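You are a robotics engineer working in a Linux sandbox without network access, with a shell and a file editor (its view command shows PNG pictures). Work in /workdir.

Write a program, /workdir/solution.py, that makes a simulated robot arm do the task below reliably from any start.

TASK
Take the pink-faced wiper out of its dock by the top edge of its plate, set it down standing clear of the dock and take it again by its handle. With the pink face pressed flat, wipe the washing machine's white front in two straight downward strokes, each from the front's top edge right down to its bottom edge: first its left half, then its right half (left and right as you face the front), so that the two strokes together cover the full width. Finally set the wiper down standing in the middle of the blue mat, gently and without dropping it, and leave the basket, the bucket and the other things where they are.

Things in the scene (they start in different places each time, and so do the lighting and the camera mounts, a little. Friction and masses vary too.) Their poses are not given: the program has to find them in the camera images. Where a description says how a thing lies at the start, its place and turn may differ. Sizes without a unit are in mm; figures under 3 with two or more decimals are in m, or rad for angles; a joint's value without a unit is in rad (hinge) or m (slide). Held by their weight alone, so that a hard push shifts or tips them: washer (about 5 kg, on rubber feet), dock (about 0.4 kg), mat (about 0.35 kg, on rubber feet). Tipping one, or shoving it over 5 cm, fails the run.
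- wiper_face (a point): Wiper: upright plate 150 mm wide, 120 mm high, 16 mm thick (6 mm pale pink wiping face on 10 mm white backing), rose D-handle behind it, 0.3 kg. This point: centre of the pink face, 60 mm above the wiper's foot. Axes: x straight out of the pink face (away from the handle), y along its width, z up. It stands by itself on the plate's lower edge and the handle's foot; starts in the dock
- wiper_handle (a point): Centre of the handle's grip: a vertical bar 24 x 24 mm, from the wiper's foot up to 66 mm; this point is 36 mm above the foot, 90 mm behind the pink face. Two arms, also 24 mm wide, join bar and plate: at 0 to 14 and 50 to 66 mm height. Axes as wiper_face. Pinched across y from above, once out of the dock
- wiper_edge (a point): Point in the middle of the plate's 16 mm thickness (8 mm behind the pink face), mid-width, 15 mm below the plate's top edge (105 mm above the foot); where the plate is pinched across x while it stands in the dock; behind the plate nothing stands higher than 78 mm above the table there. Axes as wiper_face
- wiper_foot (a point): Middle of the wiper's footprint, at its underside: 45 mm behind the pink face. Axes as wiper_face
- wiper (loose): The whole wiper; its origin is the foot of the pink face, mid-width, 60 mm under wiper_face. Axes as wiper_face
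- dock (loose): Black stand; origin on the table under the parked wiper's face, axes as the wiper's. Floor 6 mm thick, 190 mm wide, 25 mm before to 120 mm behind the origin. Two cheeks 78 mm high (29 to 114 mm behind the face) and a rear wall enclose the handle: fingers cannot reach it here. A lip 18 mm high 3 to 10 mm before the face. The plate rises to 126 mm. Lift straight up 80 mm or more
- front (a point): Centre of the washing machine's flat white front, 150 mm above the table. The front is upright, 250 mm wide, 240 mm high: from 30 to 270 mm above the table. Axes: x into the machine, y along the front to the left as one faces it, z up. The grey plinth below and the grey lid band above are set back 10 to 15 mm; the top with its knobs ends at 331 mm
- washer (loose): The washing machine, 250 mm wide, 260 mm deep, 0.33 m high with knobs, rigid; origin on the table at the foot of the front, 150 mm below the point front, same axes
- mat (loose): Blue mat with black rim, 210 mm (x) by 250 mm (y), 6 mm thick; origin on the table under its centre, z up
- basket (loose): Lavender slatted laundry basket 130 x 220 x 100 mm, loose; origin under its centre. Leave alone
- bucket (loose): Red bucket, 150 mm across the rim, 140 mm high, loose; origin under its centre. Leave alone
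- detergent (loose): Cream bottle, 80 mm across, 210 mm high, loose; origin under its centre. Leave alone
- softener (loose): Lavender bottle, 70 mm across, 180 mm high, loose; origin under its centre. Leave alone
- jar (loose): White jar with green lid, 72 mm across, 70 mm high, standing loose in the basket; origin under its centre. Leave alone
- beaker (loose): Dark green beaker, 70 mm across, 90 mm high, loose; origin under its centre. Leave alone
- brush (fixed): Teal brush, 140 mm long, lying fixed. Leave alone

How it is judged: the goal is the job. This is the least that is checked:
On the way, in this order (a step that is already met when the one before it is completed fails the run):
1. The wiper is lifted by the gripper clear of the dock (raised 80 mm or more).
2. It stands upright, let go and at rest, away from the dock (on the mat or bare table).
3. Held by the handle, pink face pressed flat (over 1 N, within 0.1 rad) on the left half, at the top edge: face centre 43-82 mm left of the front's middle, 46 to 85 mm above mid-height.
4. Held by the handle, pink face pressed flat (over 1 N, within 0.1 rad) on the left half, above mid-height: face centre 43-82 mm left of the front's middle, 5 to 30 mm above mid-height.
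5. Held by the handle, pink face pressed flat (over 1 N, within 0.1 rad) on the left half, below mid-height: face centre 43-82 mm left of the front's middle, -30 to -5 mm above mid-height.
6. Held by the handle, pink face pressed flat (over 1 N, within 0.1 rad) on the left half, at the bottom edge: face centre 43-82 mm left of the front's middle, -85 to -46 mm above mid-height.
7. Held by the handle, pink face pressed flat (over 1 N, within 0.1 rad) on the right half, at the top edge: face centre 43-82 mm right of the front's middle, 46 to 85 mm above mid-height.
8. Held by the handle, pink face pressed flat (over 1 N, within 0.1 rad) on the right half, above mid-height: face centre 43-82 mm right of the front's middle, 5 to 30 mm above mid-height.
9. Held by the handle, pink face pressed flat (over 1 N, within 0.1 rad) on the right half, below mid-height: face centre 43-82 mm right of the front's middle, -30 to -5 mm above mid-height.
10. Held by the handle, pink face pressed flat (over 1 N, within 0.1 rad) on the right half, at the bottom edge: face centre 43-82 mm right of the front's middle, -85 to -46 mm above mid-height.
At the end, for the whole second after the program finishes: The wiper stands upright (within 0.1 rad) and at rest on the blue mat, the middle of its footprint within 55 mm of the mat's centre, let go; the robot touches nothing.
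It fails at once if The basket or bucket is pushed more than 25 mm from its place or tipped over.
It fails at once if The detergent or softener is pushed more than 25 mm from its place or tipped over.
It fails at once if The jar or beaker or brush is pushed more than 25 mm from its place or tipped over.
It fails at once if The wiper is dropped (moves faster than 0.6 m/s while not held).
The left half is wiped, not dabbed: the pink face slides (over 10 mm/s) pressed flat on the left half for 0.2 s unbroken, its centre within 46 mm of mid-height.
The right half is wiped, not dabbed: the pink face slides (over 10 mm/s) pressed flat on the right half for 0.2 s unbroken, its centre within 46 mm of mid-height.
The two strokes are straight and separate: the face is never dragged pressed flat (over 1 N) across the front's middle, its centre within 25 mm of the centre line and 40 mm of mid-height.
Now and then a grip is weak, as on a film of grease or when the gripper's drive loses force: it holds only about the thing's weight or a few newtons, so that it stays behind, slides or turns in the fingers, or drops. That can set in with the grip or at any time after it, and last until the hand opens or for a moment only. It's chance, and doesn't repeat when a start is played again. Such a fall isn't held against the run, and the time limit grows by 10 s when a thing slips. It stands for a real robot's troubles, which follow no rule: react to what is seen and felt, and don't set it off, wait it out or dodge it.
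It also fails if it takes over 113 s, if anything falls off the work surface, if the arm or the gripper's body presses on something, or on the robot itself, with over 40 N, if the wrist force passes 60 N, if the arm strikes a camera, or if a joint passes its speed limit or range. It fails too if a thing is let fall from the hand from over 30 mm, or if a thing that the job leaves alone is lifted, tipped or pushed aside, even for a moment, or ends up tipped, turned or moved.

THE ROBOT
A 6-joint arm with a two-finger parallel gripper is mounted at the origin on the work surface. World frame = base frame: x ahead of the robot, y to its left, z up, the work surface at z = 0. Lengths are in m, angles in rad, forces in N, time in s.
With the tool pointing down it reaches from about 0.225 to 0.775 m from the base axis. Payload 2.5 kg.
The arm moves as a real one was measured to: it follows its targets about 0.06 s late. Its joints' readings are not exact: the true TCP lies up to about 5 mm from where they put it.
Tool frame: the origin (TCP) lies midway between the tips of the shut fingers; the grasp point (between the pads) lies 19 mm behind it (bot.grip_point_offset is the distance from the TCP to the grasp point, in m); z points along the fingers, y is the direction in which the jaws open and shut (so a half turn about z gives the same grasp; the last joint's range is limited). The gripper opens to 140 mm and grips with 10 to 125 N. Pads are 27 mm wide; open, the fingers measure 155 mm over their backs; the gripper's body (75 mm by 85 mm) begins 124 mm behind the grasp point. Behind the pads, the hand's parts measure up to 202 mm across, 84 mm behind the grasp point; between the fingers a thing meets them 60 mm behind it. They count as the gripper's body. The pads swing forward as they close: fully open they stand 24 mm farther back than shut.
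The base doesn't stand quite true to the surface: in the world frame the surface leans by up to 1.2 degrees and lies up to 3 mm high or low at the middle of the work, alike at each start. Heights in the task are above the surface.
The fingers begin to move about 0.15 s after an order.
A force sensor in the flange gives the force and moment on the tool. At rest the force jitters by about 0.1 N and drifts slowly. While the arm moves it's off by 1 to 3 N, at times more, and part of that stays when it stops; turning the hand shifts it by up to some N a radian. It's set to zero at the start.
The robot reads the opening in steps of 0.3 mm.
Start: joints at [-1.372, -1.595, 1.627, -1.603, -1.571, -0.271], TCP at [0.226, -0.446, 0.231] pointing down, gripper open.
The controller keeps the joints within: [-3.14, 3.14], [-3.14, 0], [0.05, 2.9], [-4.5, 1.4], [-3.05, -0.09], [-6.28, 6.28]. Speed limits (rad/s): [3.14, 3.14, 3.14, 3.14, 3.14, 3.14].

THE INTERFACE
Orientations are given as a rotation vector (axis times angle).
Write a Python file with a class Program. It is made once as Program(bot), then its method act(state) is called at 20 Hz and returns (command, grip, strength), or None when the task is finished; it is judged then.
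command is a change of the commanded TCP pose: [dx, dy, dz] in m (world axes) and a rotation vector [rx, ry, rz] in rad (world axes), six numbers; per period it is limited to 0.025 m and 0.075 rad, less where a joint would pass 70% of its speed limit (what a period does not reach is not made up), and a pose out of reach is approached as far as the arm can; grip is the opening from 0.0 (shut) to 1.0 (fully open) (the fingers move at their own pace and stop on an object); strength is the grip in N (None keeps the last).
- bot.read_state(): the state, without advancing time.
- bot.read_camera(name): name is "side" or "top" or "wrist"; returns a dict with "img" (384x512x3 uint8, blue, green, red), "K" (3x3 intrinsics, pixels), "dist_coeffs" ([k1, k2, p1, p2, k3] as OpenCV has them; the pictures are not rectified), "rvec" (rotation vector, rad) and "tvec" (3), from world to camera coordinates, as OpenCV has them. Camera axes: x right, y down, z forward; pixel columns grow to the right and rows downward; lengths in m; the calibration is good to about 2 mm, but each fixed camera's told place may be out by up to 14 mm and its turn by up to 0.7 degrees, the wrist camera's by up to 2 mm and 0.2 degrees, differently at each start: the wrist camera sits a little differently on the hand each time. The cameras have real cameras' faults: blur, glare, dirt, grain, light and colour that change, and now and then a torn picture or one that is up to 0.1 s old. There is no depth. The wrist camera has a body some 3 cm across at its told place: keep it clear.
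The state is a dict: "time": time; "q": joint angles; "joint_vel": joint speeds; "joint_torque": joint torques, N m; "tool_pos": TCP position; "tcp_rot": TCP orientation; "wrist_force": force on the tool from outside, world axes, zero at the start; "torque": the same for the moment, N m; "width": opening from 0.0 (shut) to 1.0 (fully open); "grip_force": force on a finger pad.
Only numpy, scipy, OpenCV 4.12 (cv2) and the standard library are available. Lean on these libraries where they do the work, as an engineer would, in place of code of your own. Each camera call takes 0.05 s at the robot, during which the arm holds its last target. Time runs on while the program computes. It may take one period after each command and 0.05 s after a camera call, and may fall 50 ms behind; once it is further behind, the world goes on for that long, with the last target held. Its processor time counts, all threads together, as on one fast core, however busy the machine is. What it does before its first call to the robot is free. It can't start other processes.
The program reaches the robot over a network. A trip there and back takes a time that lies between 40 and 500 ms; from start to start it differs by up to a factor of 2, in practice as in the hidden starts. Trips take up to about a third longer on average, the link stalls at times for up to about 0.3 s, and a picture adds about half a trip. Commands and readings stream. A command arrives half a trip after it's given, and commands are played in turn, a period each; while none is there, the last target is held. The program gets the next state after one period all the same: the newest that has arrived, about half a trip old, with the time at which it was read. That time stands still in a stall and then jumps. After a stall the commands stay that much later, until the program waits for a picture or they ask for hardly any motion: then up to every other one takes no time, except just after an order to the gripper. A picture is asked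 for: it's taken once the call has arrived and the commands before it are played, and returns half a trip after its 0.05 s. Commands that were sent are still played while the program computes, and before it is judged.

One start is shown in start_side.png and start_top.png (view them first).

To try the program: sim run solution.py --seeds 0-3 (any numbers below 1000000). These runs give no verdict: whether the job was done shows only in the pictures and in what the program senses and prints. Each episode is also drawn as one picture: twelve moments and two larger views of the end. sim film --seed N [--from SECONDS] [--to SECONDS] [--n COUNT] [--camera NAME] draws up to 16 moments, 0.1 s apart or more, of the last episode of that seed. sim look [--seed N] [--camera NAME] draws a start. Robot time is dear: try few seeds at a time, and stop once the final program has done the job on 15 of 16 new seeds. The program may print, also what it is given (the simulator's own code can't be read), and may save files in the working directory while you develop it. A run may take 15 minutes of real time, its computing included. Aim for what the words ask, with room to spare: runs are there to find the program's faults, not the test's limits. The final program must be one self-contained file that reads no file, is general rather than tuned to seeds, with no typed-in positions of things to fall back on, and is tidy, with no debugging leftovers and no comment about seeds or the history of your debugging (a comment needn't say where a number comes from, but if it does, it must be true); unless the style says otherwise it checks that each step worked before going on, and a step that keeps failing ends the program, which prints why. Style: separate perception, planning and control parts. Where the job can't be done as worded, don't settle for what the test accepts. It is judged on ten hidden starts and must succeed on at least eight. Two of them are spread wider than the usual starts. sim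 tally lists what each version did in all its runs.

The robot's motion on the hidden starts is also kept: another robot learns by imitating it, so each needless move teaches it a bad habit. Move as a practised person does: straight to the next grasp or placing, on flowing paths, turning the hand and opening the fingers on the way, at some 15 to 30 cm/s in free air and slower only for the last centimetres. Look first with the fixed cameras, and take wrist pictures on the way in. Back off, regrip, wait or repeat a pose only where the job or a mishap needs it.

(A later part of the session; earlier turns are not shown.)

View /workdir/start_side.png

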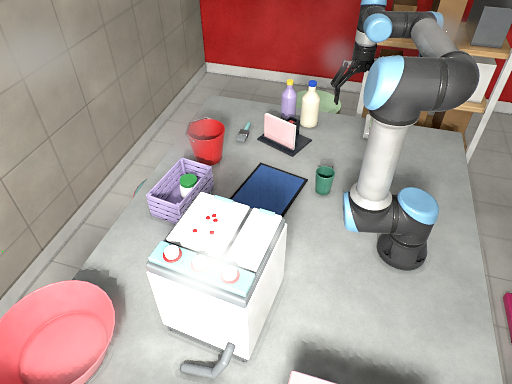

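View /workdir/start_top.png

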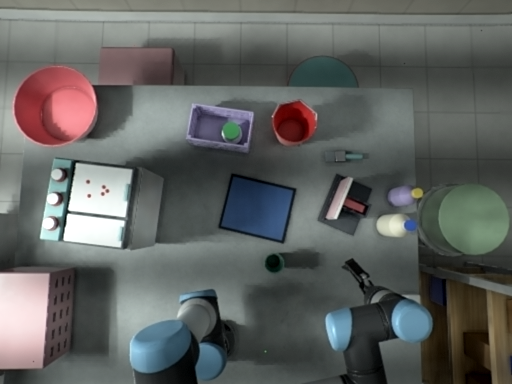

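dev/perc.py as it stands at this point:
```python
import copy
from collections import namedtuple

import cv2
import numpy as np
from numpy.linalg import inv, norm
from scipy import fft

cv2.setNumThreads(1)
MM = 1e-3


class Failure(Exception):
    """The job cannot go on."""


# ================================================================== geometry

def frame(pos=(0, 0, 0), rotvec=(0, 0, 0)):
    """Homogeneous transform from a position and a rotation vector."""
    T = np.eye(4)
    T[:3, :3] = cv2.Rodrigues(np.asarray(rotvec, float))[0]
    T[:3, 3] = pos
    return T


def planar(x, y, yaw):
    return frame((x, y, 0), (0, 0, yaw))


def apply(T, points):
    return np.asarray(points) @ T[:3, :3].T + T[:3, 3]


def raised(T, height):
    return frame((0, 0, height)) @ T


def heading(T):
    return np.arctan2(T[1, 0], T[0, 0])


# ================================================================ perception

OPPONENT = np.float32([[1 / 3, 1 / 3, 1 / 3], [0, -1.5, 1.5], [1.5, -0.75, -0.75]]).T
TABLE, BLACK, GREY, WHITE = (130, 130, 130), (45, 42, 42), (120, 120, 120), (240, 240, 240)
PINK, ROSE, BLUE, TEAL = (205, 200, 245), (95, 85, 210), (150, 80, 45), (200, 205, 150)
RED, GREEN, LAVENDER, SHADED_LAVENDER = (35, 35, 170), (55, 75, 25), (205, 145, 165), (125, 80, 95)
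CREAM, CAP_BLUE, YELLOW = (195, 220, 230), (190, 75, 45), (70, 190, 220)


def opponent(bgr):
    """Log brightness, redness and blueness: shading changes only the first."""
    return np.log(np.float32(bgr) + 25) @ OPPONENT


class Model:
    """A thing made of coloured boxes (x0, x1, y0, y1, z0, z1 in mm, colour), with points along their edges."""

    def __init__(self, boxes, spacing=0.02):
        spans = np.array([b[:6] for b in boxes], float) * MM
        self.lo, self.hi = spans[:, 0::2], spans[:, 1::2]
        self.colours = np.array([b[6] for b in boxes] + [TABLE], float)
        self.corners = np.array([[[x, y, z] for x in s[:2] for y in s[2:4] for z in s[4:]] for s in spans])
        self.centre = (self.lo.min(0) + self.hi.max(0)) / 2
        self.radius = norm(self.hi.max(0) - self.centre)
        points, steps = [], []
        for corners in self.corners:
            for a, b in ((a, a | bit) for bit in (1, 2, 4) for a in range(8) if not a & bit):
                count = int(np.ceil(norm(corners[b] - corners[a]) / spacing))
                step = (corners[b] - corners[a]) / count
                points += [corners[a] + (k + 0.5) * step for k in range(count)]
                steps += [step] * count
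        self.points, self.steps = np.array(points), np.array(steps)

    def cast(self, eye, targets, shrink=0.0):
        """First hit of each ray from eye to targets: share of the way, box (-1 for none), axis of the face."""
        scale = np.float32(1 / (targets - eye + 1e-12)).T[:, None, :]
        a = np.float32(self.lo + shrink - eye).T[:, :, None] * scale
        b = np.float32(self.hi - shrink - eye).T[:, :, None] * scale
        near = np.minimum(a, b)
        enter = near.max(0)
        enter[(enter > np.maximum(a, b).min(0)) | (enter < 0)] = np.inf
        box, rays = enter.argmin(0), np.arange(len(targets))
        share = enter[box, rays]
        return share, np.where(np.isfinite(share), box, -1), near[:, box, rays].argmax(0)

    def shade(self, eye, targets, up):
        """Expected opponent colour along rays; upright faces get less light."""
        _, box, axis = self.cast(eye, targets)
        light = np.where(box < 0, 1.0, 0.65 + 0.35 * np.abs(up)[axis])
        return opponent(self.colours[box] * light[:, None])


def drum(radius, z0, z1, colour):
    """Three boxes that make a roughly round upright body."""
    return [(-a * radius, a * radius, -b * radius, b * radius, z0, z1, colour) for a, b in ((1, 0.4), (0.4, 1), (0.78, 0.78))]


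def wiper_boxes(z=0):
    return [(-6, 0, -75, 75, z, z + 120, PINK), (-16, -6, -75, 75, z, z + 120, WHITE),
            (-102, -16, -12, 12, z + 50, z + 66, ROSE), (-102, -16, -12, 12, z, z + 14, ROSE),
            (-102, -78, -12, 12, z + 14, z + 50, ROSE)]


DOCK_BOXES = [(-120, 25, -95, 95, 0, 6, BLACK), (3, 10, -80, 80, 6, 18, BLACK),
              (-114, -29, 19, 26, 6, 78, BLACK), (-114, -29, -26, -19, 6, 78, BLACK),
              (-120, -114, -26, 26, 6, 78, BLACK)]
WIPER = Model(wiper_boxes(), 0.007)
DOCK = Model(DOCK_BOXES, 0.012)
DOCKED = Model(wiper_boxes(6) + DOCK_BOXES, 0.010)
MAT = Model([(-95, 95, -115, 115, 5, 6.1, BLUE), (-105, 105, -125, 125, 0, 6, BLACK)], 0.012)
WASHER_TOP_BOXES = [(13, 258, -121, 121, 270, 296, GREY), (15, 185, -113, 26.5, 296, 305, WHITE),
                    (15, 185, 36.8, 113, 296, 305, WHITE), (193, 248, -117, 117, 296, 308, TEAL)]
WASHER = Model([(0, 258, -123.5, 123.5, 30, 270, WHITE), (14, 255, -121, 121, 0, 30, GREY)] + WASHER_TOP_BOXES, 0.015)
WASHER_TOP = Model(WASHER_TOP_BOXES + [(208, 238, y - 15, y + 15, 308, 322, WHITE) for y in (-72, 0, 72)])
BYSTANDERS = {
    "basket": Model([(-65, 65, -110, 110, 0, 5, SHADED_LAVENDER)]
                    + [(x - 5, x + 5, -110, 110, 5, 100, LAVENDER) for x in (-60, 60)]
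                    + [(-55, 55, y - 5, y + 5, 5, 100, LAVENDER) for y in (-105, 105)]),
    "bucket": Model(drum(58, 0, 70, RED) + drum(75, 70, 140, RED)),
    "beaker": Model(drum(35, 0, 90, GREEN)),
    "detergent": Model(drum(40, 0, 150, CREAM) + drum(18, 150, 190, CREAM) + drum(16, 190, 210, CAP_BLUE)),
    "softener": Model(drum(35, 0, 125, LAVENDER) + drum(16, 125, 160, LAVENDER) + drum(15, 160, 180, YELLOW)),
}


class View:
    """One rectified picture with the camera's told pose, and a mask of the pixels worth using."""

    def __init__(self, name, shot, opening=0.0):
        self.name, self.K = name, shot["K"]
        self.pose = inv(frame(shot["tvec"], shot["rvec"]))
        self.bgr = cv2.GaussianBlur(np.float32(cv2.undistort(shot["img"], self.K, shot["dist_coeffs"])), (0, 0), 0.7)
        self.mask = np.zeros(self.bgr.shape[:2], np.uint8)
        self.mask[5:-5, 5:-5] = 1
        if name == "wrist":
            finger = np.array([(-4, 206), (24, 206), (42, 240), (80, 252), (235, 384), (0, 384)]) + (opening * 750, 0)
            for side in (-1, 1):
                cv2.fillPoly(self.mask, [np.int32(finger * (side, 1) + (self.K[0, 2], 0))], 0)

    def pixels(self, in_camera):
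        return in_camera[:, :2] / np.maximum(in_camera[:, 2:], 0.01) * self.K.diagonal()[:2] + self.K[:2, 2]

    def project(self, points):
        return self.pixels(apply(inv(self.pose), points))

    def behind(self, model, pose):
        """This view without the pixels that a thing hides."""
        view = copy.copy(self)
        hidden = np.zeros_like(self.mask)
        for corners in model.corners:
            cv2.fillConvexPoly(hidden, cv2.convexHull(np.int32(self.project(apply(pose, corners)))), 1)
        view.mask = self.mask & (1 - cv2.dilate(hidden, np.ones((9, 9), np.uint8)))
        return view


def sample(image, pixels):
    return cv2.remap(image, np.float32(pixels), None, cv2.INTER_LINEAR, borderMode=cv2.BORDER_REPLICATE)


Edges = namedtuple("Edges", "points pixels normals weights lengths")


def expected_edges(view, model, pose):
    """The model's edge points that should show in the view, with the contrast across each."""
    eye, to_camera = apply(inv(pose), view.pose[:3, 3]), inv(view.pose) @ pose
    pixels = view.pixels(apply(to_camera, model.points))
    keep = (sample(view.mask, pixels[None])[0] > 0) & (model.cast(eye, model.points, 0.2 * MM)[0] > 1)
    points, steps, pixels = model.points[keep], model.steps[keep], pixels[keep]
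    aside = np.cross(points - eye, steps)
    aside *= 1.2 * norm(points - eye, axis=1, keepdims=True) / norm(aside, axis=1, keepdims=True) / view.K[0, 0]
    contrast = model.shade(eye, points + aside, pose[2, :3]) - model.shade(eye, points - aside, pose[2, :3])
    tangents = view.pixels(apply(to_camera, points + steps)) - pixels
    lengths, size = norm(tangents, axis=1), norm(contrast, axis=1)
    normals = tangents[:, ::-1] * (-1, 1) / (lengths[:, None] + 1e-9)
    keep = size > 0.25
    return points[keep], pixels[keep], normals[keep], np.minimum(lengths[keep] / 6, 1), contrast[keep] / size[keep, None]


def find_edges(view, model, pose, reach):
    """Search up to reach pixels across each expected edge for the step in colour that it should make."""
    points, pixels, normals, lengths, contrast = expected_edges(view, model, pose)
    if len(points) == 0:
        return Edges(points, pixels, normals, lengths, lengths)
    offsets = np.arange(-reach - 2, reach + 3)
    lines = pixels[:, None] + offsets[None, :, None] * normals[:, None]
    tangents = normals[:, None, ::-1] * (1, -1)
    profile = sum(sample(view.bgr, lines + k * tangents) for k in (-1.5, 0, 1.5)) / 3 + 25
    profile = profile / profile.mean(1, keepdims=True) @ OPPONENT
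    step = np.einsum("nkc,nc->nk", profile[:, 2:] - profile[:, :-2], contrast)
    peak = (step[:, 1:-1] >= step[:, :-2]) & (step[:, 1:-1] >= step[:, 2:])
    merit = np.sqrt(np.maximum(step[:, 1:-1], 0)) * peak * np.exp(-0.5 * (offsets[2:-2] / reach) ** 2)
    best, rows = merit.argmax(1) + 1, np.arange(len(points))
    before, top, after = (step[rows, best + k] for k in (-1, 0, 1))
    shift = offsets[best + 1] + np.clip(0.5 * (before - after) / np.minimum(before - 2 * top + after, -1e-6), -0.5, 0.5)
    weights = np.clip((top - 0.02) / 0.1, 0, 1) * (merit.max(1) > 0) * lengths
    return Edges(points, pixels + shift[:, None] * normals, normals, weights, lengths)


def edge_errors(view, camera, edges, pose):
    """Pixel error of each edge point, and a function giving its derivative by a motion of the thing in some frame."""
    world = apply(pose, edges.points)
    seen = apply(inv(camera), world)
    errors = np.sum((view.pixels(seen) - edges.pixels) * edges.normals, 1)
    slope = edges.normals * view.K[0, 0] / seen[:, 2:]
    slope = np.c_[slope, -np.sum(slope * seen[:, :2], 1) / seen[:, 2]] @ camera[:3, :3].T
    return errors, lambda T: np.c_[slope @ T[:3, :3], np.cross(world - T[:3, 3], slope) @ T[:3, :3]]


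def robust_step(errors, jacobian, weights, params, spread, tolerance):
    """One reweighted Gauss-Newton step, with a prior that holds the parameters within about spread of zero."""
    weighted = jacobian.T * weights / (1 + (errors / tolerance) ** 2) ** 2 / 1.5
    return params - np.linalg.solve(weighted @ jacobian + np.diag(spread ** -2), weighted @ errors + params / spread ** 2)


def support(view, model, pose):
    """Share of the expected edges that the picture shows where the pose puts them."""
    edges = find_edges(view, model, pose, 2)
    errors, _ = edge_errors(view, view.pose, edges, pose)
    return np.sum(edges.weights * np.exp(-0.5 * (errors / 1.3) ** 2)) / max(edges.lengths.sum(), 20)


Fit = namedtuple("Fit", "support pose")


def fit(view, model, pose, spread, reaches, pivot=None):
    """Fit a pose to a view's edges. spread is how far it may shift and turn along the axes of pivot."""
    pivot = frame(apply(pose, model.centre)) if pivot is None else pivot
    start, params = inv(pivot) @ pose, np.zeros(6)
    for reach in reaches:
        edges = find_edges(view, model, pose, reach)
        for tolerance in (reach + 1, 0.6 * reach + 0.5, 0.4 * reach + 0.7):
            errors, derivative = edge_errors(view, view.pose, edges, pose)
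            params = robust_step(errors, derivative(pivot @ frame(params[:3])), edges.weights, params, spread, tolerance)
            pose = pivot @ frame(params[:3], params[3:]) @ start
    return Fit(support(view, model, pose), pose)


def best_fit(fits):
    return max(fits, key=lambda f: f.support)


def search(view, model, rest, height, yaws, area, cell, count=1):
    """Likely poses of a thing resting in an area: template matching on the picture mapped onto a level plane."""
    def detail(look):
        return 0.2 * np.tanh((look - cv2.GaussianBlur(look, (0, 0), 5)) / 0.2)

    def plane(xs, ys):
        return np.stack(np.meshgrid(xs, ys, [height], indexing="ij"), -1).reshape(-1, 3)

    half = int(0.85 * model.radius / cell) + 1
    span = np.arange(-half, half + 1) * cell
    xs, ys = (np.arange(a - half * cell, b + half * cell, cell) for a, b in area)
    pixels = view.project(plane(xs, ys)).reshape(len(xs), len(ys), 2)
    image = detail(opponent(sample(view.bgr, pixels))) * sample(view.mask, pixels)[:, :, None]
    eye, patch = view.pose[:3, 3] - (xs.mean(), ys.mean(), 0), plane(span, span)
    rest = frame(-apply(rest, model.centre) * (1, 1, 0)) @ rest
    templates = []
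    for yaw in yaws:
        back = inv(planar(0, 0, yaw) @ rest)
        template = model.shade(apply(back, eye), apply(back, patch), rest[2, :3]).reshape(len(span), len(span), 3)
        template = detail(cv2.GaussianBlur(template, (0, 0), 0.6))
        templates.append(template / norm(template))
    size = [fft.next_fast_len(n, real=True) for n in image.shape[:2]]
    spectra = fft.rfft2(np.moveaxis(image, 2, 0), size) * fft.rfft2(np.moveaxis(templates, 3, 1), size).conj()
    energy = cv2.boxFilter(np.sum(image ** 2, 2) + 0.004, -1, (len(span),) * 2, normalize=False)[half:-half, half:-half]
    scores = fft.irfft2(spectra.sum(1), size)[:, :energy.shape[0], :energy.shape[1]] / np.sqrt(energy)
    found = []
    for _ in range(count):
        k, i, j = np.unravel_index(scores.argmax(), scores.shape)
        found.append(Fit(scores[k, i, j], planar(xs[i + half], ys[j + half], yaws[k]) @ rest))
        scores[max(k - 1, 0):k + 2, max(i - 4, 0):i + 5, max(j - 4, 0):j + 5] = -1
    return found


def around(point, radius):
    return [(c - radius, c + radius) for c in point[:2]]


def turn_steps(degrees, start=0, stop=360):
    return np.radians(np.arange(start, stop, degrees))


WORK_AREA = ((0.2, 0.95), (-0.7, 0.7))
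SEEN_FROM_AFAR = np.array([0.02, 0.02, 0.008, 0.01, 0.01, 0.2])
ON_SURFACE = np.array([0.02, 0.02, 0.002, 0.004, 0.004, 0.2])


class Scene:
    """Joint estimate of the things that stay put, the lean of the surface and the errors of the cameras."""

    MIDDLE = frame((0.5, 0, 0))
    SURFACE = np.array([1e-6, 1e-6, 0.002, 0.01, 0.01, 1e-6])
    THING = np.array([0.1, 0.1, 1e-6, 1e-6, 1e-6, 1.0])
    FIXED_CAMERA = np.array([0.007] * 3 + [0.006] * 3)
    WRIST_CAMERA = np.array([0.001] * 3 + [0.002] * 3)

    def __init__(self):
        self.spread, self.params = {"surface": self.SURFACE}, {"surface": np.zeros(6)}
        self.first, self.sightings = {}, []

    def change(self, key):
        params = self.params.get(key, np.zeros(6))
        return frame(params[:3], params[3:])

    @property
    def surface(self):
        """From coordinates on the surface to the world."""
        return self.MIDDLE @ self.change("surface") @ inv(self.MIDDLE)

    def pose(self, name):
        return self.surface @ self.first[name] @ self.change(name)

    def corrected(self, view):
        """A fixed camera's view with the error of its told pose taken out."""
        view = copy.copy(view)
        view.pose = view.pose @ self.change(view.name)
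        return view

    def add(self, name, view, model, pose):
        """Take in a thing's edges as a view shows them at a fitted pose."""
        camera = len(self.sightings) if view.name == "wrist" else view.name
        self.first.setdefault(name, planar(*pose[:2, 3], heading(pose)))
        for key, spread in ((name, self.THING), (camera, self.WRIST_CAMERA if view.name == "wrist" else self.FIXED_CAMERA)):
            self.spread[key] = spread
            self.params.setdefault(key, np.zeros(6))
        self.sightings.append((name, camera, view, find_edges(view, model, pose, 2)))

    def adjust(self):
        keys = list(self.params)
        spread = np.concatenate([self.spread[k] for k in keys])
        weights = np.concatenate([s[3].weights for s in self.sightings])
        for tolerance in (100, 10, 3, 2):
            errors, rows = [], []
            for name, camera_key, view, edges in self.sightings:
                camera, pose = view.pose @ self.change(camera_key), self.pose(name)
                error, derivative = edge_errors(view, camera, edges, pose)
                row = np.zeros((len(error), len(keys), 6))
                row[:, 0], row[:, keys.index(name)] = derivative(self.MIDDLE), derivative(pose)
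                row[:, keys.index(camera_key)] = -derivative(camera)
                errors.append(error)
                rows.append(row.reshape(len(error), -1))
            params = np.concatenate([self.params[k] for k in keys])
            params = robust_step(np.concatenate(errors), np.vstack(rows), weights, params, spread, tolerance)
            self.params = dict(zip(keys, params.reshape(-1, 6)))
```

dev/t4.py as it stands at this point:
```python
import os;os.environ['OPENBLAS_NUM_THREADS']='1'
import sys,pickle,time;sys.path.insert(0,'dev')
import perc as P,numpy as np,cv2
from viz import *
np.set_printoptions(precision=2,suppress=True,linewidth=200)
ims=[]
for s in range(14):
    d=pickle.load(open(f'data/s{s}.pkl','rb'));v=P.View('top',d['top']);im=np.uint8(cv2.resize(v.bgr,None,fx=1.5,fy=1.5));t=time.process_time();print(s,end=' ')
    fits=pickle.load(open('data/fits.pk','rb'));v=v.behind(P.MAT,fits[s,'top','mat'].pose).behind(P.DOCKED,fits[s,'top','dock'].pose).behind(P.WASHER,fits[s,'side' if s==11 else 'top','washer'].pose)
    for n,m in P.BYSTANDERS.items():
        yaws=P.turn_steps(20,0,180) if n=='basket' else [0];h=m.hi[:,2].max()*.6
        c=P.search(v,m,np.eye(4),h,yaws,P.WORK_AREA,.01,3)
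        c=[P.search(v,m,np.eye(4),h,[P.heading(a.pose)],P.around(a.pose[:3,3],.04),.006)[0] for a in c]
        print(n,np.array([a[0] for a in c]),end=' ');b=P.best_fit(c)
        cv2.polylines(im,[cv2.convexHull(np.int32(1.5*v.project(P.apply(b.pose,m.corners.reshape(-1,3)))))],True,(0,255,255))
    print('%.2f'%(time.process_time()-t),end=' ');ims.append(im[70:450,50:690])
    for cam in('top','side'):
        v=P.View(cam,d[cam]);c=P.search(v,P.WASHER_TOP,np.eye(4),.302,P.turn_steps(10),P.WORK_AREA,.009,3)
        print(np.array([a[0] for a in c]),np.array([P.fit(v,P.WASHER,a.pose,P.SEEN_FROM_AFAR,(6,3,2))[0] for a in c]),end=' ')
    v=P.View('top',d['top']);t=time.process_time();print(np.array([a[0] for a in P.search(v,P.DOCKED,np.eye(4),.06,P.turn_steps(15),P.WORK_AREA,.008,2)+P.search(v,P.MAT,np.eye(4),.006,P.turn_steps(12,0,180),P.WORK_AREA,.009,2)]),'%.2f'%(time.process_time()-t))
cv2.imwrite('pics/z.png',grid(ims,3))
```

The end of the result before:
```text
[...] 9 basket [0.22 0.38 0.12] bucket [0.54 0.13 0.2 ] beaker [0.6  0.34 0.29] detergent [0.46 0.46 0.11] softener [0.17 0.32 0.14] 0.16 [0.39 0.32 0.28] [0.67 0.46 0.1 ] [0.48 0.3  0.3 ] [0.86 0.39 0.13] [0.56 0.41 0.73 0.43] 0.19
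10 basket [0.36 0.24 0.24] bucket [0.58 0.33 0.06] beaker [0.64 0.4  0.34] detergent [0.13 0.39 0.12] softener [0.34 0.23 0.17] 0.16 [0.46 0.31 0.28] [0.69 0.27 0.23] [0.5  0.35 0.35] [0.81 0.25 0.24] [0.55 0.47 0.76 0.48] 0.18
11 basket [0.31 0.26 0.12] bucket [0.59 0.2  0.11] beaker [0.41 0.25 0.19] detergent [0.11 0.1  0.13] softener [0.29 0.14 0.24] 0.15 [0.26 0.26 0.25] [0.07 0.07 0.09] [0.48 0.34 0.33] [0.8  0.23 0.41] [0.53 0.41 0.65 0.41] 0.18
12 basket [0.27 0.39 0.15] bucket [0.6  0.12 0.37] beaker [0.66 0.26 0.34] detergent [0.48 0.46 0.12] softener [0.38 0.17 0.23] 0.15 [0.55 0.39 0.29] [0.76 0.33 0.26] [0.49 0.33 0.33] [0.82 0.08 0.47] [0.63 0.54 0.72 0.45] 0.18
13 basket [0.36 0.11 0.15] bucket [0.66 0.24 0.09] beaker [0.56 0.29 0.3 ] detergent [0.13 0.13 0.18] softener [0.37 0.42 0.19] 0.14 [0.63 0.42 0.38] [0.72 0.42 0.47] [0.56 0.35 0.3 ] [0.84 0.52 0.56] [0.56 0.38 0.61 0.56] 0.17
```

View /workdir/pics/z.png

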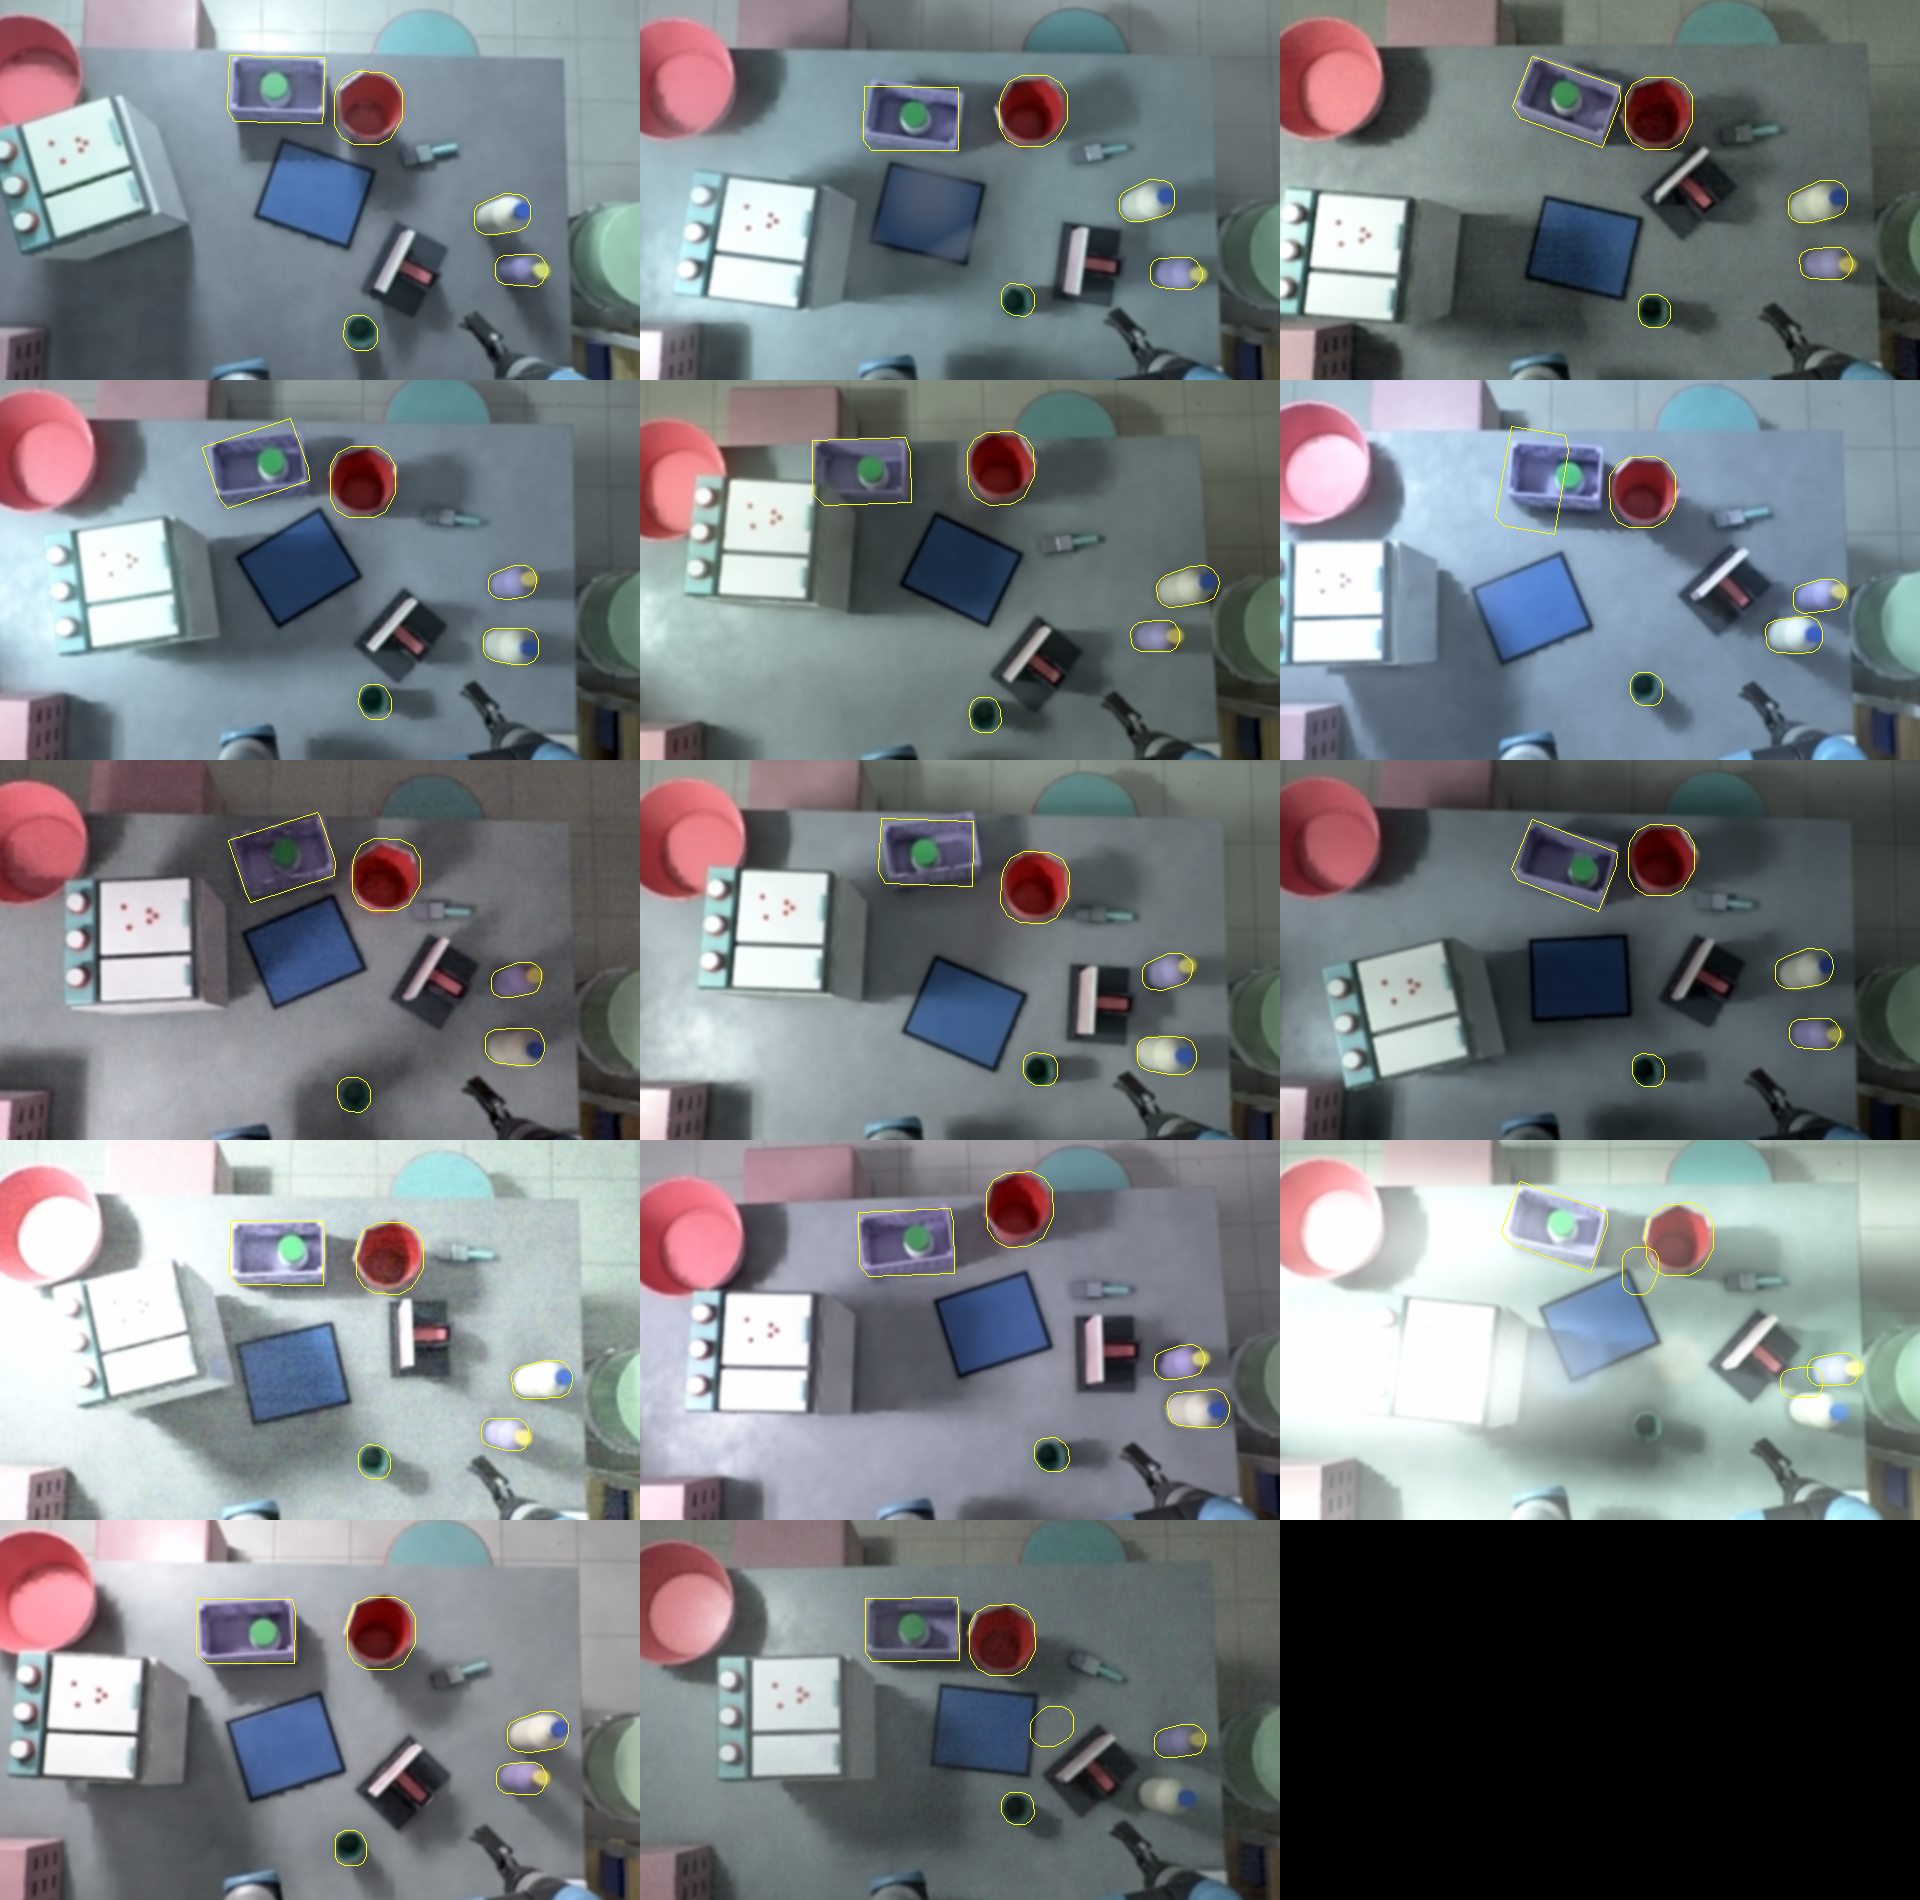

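```bash
cd /workdir; python3 - <<'E'
s=open('dev/perc.py').read()
s=s.replace('''    def detail(look):
        return 0.2 * np.tanh((look - cv2.GaussianBlur(look, (0, 0), 5)) / 0.2)
''','''    def detail(look, mask):
        mean = cv2.GaussianBlur(look * mask[:, :, None], (0, 0), 5) / (cv2.GaussianBlur(mask, (0, 0), 5)[:, :, None] + 1e-6)
        return 0.35 * np.tanh((look - mean) / 0.35) * mask[:, :, None]
''').replace("detail(opponent(sample(view.bgr, pixels))) * sample(view.mask, pixels)[:, :, None]","detail(opponent(sample(view.bgr, pixels)), np.float32(sample(view.mask, pixels)))").replace("detail(cv2.GaussianBlur(template, (0, 0), 0.6))","detail(cv2.GaussianBlur(template, (0, 0), 0.6), np.ones(template.shape[:2], np.float32))")
s=s.replace("def around",'''def tiles(area, nx, ny):
    xs, ys = np.linspace(*area[0], nx + 1), np.linspace(*area[1], ny + 1)
    return [(xs[i:i + 2], ys[j:j + 2]) for i in range(nx) for j in range(ny)]


def find_bystander(view, model):
    """Best template match of a thing that is to be left alone."""
    height, upright = 0.7 * model.hi[:, 2].max(), np.eye(4)
    if model.round:
        found = [search(view, model, upright, height, [0], tile, 0.009)[0] for tile in tiles(WORK_AREA, 2, 4)]
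    else:
        found = search(view, model, upright, height, turn_steps(12, 0, 180), WORK_AREA, 0.01, 3)
    return [search(view, model, upright, height, heading(f.pose) + (np.zeros(1) if model.round else turn_steps(5, -5, 6)),
                           around(f.pose[:3, 3], 0.03), 0.006)[0] for f in sorted(found, key=lambda f: -f.support)[:3]]


def around''').replace("        points, steps = [], []","        self.round = np.isclose(*self.hi.max(0)[:2])\n        points, steps = [], []")
open('dev/perc.py','w').write(s)
s=open('dev/t4.py').read()
a=s.index("        yaws=");b=s.index("        print(n,")
s=s[:a]+"        c=P.find_bystander(v,m)\n"+s[b:]
s=s.replace("P.BYSTANDERS.items()","[(n,P.BYSTANDERS[n]) for n in ('bucket','basket','detergent','softener','beaker')]").replace("b=P.best_fit(c)\n","b=P.best_fit(c);v=v.behind(m,b.pose)\n")
open('dev/t4.py','w').write(s)
E
python3 dev/t4.py
```

View /workdir/pics/z.png

```text
0 bucket [0.62 0.45 0.23] basket [0.42 0.27 0.16] detergent [0.61 0.23 0.19] softener [0.41 0.09 0.13] beaker [0.63 0.41 0.29] 0.33 [0.56 0.32 0.31] [0.8  0.09 0.42] [0.43 0.31 0.3 ] [0.77 0.1  0.16] [0.63 0.46 0.63 0.39] 0.17
1 bucket [0.63 0.38 0.19] basket [0.39 0.38 0.23] detergent [0.59 0.2  0.22] softener [0.4  0.09 0.11] beaker [0.68 0.43 0.4 ] 0.29 [0.46 0.35 0.34] [0.65 0.18 0.18] [0.46 0.37 0.35] [0.83 0.15 0.27] [0.56 0.42 0.56 0.37] 0.18
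2 bucket [0.57 0.33 0.19] basket [0.39 0.24 0.22] detergent [0.6  0.22 0.17] softener [0.42 0.12 0.1 ] beaker [0.63 0.41 0.31] 0.30 [0.52 0.34 0.33] [0.72 0.22 0.32] [0.45 0.34 0.3 ] [0.84 0.47 0.44] [0.55 0.44 0.76 0.54] 0.19
3 bucket [0.63 0.36 0.21] basket [0.28 0.24 0.17] detergent [0.56 0.26 0.21] softener [0.51 0.2  0.1 ] beaker [0.61 0.4  0.37] 0.31 [0.49 0.35 0.3 ] [0.61 0.36 0.35] [0.43 0.32 0.31] [0.82 0.26 0.3 ] [0.64 0.42 0.67 0.38] 0.17
4 bucket [0.57 0.39 0.27] basket [0.22 0.16 0.33] detergent [0.53 0.19 0.09] softener [0.46 0.11 0.16] beaker [0.65 0.31 0.33] 0.26 [0.53 0.38 0.29] [0.74 0.34 0.74] [0.46 0.33 0.33] [0.83 0.53 0.22] [0.56 0.43 0.73 0.4 ] 0.19
5 bucket [0.61 0.27 0.2 ] basket [0.21 0.18 0.17] detergent [0.49 0.22 0.18] softener [0.42 0.25 0.1 ] beaker [0.62 0.4  0.32] 0.27 [0.57 0.42 0.32] [0.7  0.29 0.13] [0.35 0.27 0.27] [0.81 0.21 0.06] [0.55 0.45 0.76 0.41] 0.18
6 bucket [0.58 0.48 0.25] basket [0.37 0.22 0.15] detergent [0.5  0.25 0.15] softener [0.5  0.13 0.07] beaker [0.73 0.43 0.41] 0.28 [0.5  0.36 0.33] [0.81 0.53 0.11] [0.46 0.35 0.32] [0.78 0.51 0.18] [0.59 0.44 0.74 0.4 ] 0.18
7 bucket [0.61 0.39 0.24] basket [0.36 0.22 0.15] detergent [0.48 0.23 0.17] softener [0.43 0.09 0.12] beaker [0.69 0.39 0.36] 0.30 [0.6  0.45 0.33] [0.75 0.41 0.09] [0.3  0.28 0.27] [0.68 0.11 0.17] [0.63 0.5  0.78 0.42] 0.18
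8 bucket [0.61 0.4  0.16] basket [0.24 0.28 0.24] detergent [0.55 0.18 0.18] softener [0.41 0.16 0.1 ] beaker [0.58 0.39 0.36] 0.31 [0.54 0.38 0.31] [0.67 0.42 0.16] [0.53 0.32 0.32] [0.84 0.38 0.27] [0.64 0.48 0.75 0.51] 0.19
9 bucket [0.55 0.23 0.14] basket [0.22 0.36 0.17] detergent [0.53 0.21 0.19] softener [0.36 0.13 0.12] beaker [0.61 0.36 0.28] 0.32 [0.4  0.33 0.28] [0.67 0.46 0.14] [0.49 0.32 0.31] [0.86 0.21 0.14] [0.62 0.45 0.74 0.42] 0.20
10 bucket [0.6  0.37 0.21] basket [0.24 0.4  0.2 ] detergent [0.46 0.16 0.16] softener [0.38 0.09 0.12] beaker [0.65 0.4  0.39] 0.33 [0.5  0.36 0.3 ] [0.69 0.27 0.23] [0.5  0.36 0.35] [0.81 0.24 0.24] [0.6  0.5  0.76 0.44] 0.19
11 bucket [0.63 0.24 0.2 ] basket [0.38 0.32 0.13] detergent [0.45 0.21 0.17] softener [0.35 0.12 0.16] beaker [0.33 0.36 0.37] 0.32 [0.28 0.27 0.26] [0.08 0.08 0.07] [0.48 0.34 0.33] [0.8  0.45 0.23] [0.57 0.43 0.66 0.41] 0.19
12 bucket [0.62 0.4  0.21] basket [0.28 0.26 0.19] detergent [0.5  0.17 0.19] softener [0.46 0.17 0.24] beaker [0.68 0.42 0.38] 0.34 [0.6  0.44 0.3 ] [0.76 0.33 0.2 ] [0.5  0.35 0.35] [0.82 0.47 0.11] [0.68 0.57 0.72 0.42] 0.21
13 bucket [0.65 0.33 0.21] basket [0.32 0.32 0.15] detergent [0.51 0.22 0.21] softener [0.46 0.09 0.14] beaker [0.58 0.39 0.34] 0.34 [0.65 0.46 0.39] [0.72 0.42 0.47] [0.57 0.36 0.31] [0.84 0.52 0.56] [0.6  0.4  0.62 0.57] 0.21
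```

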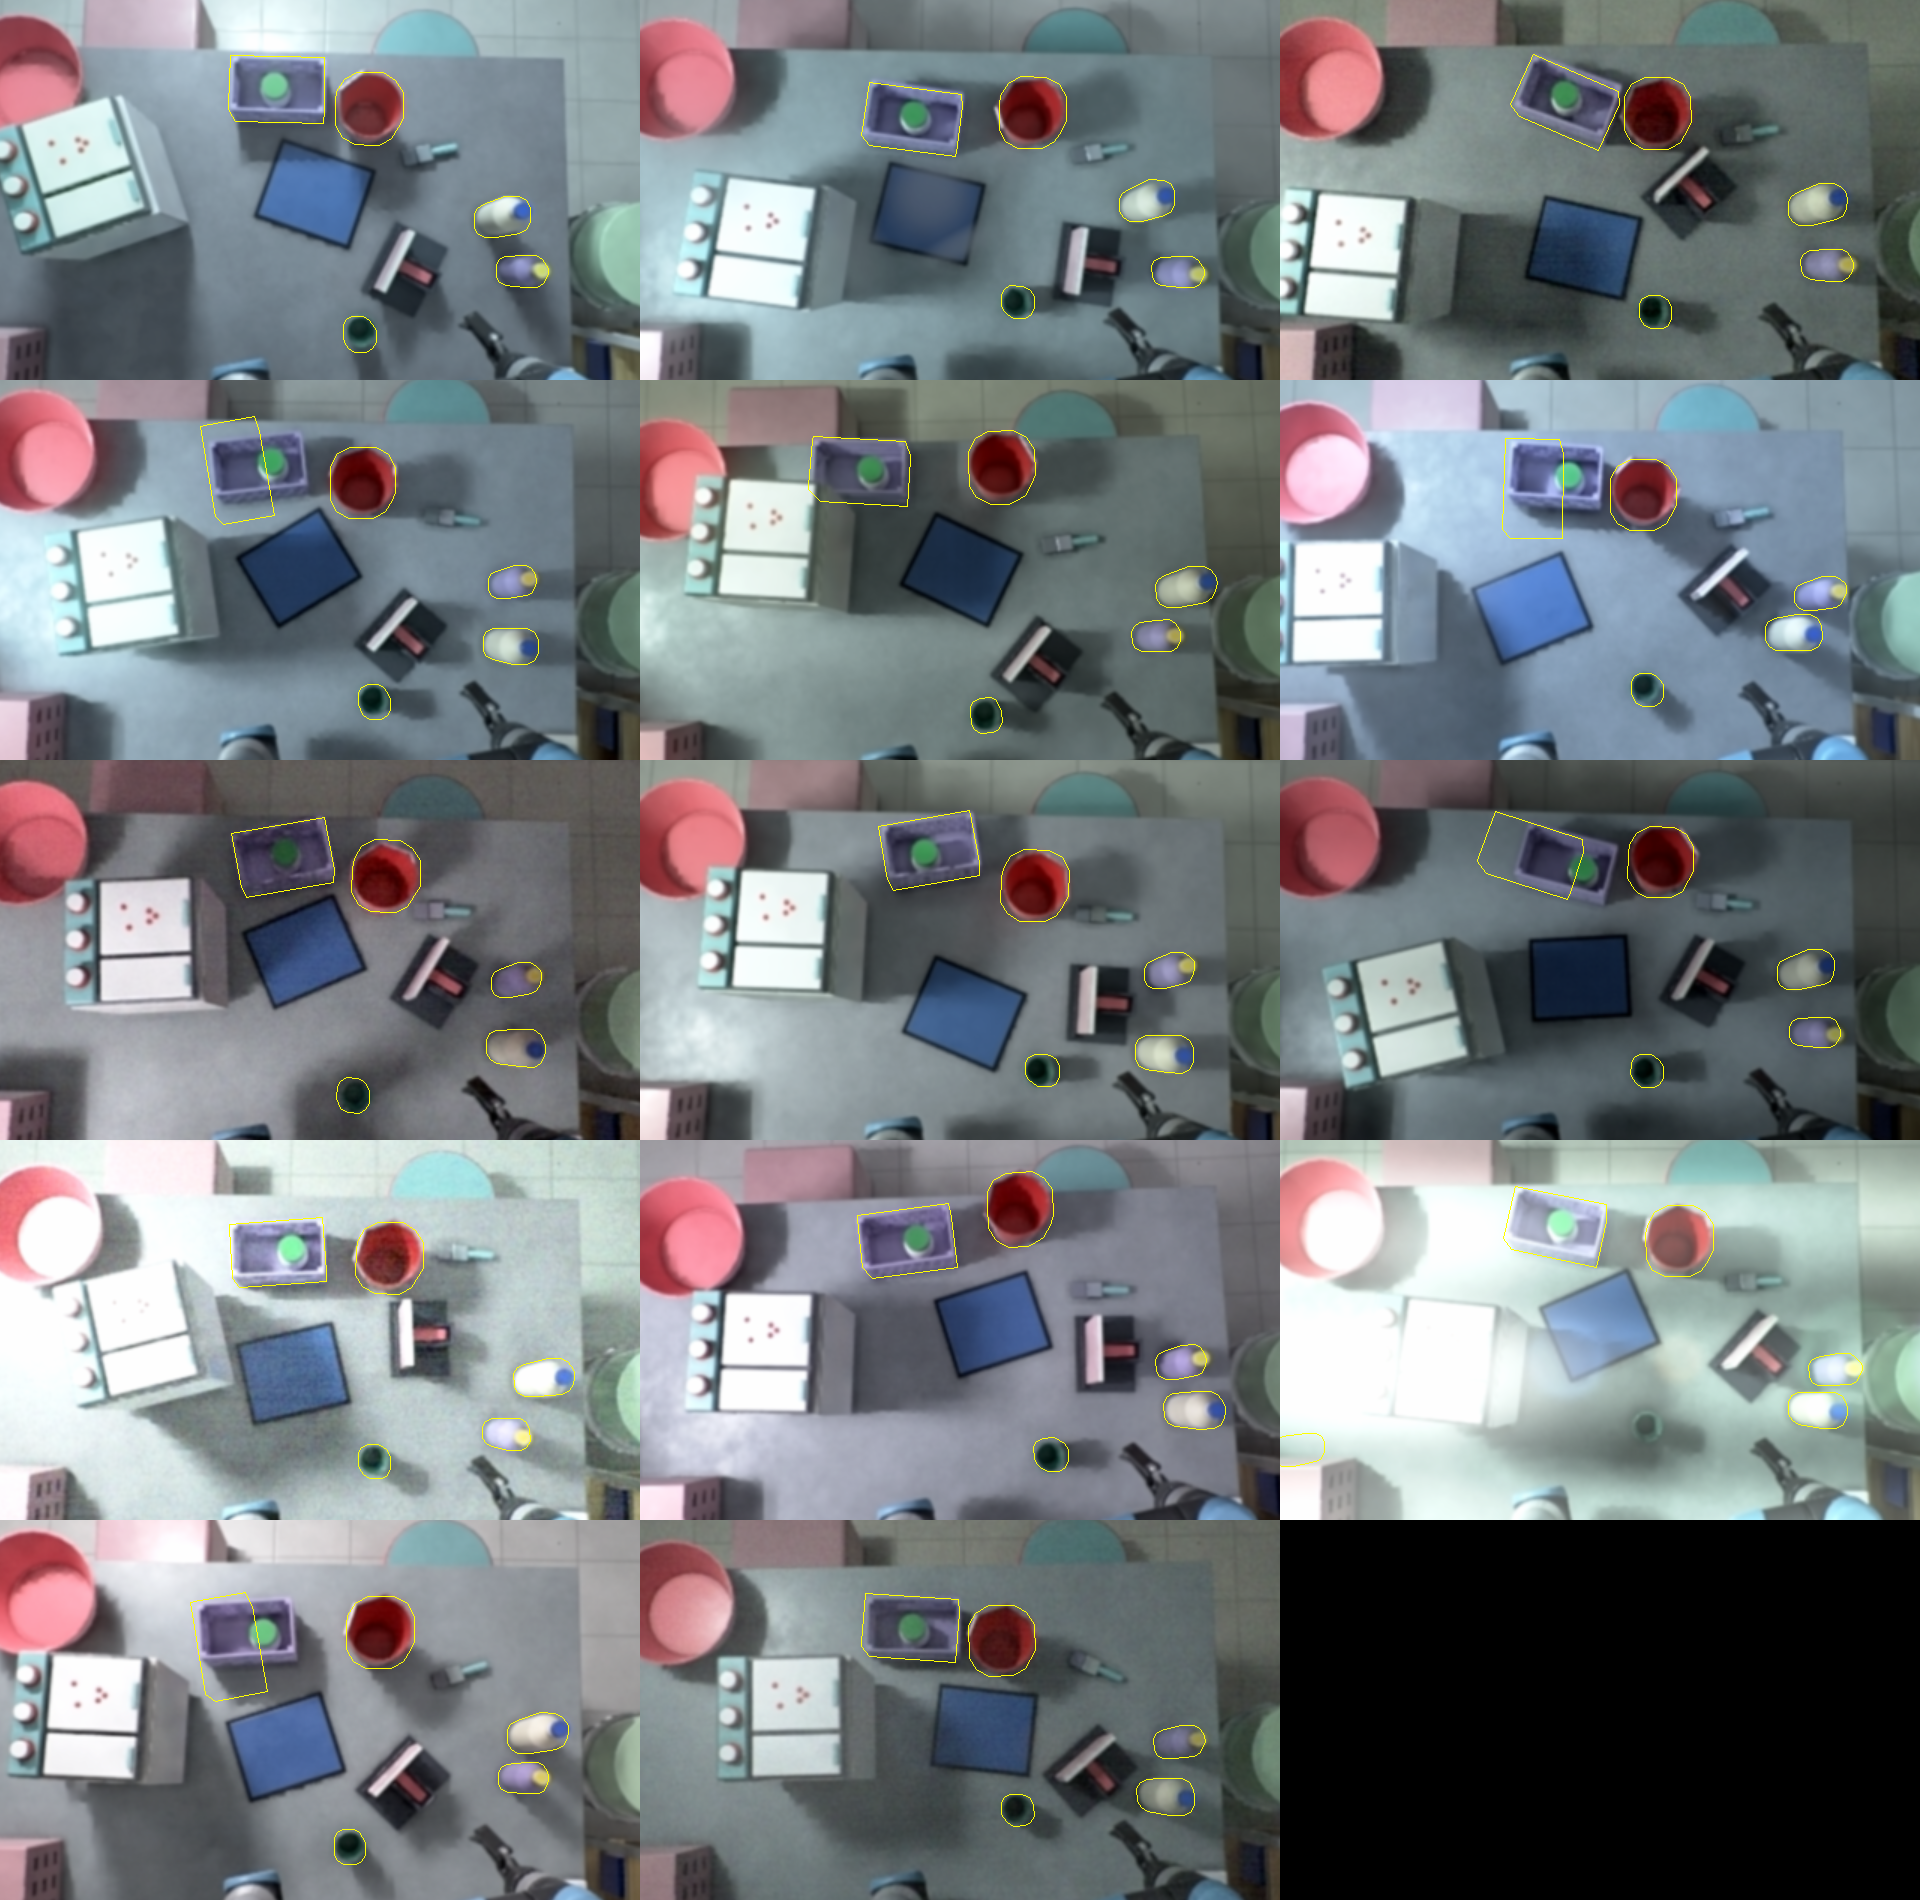

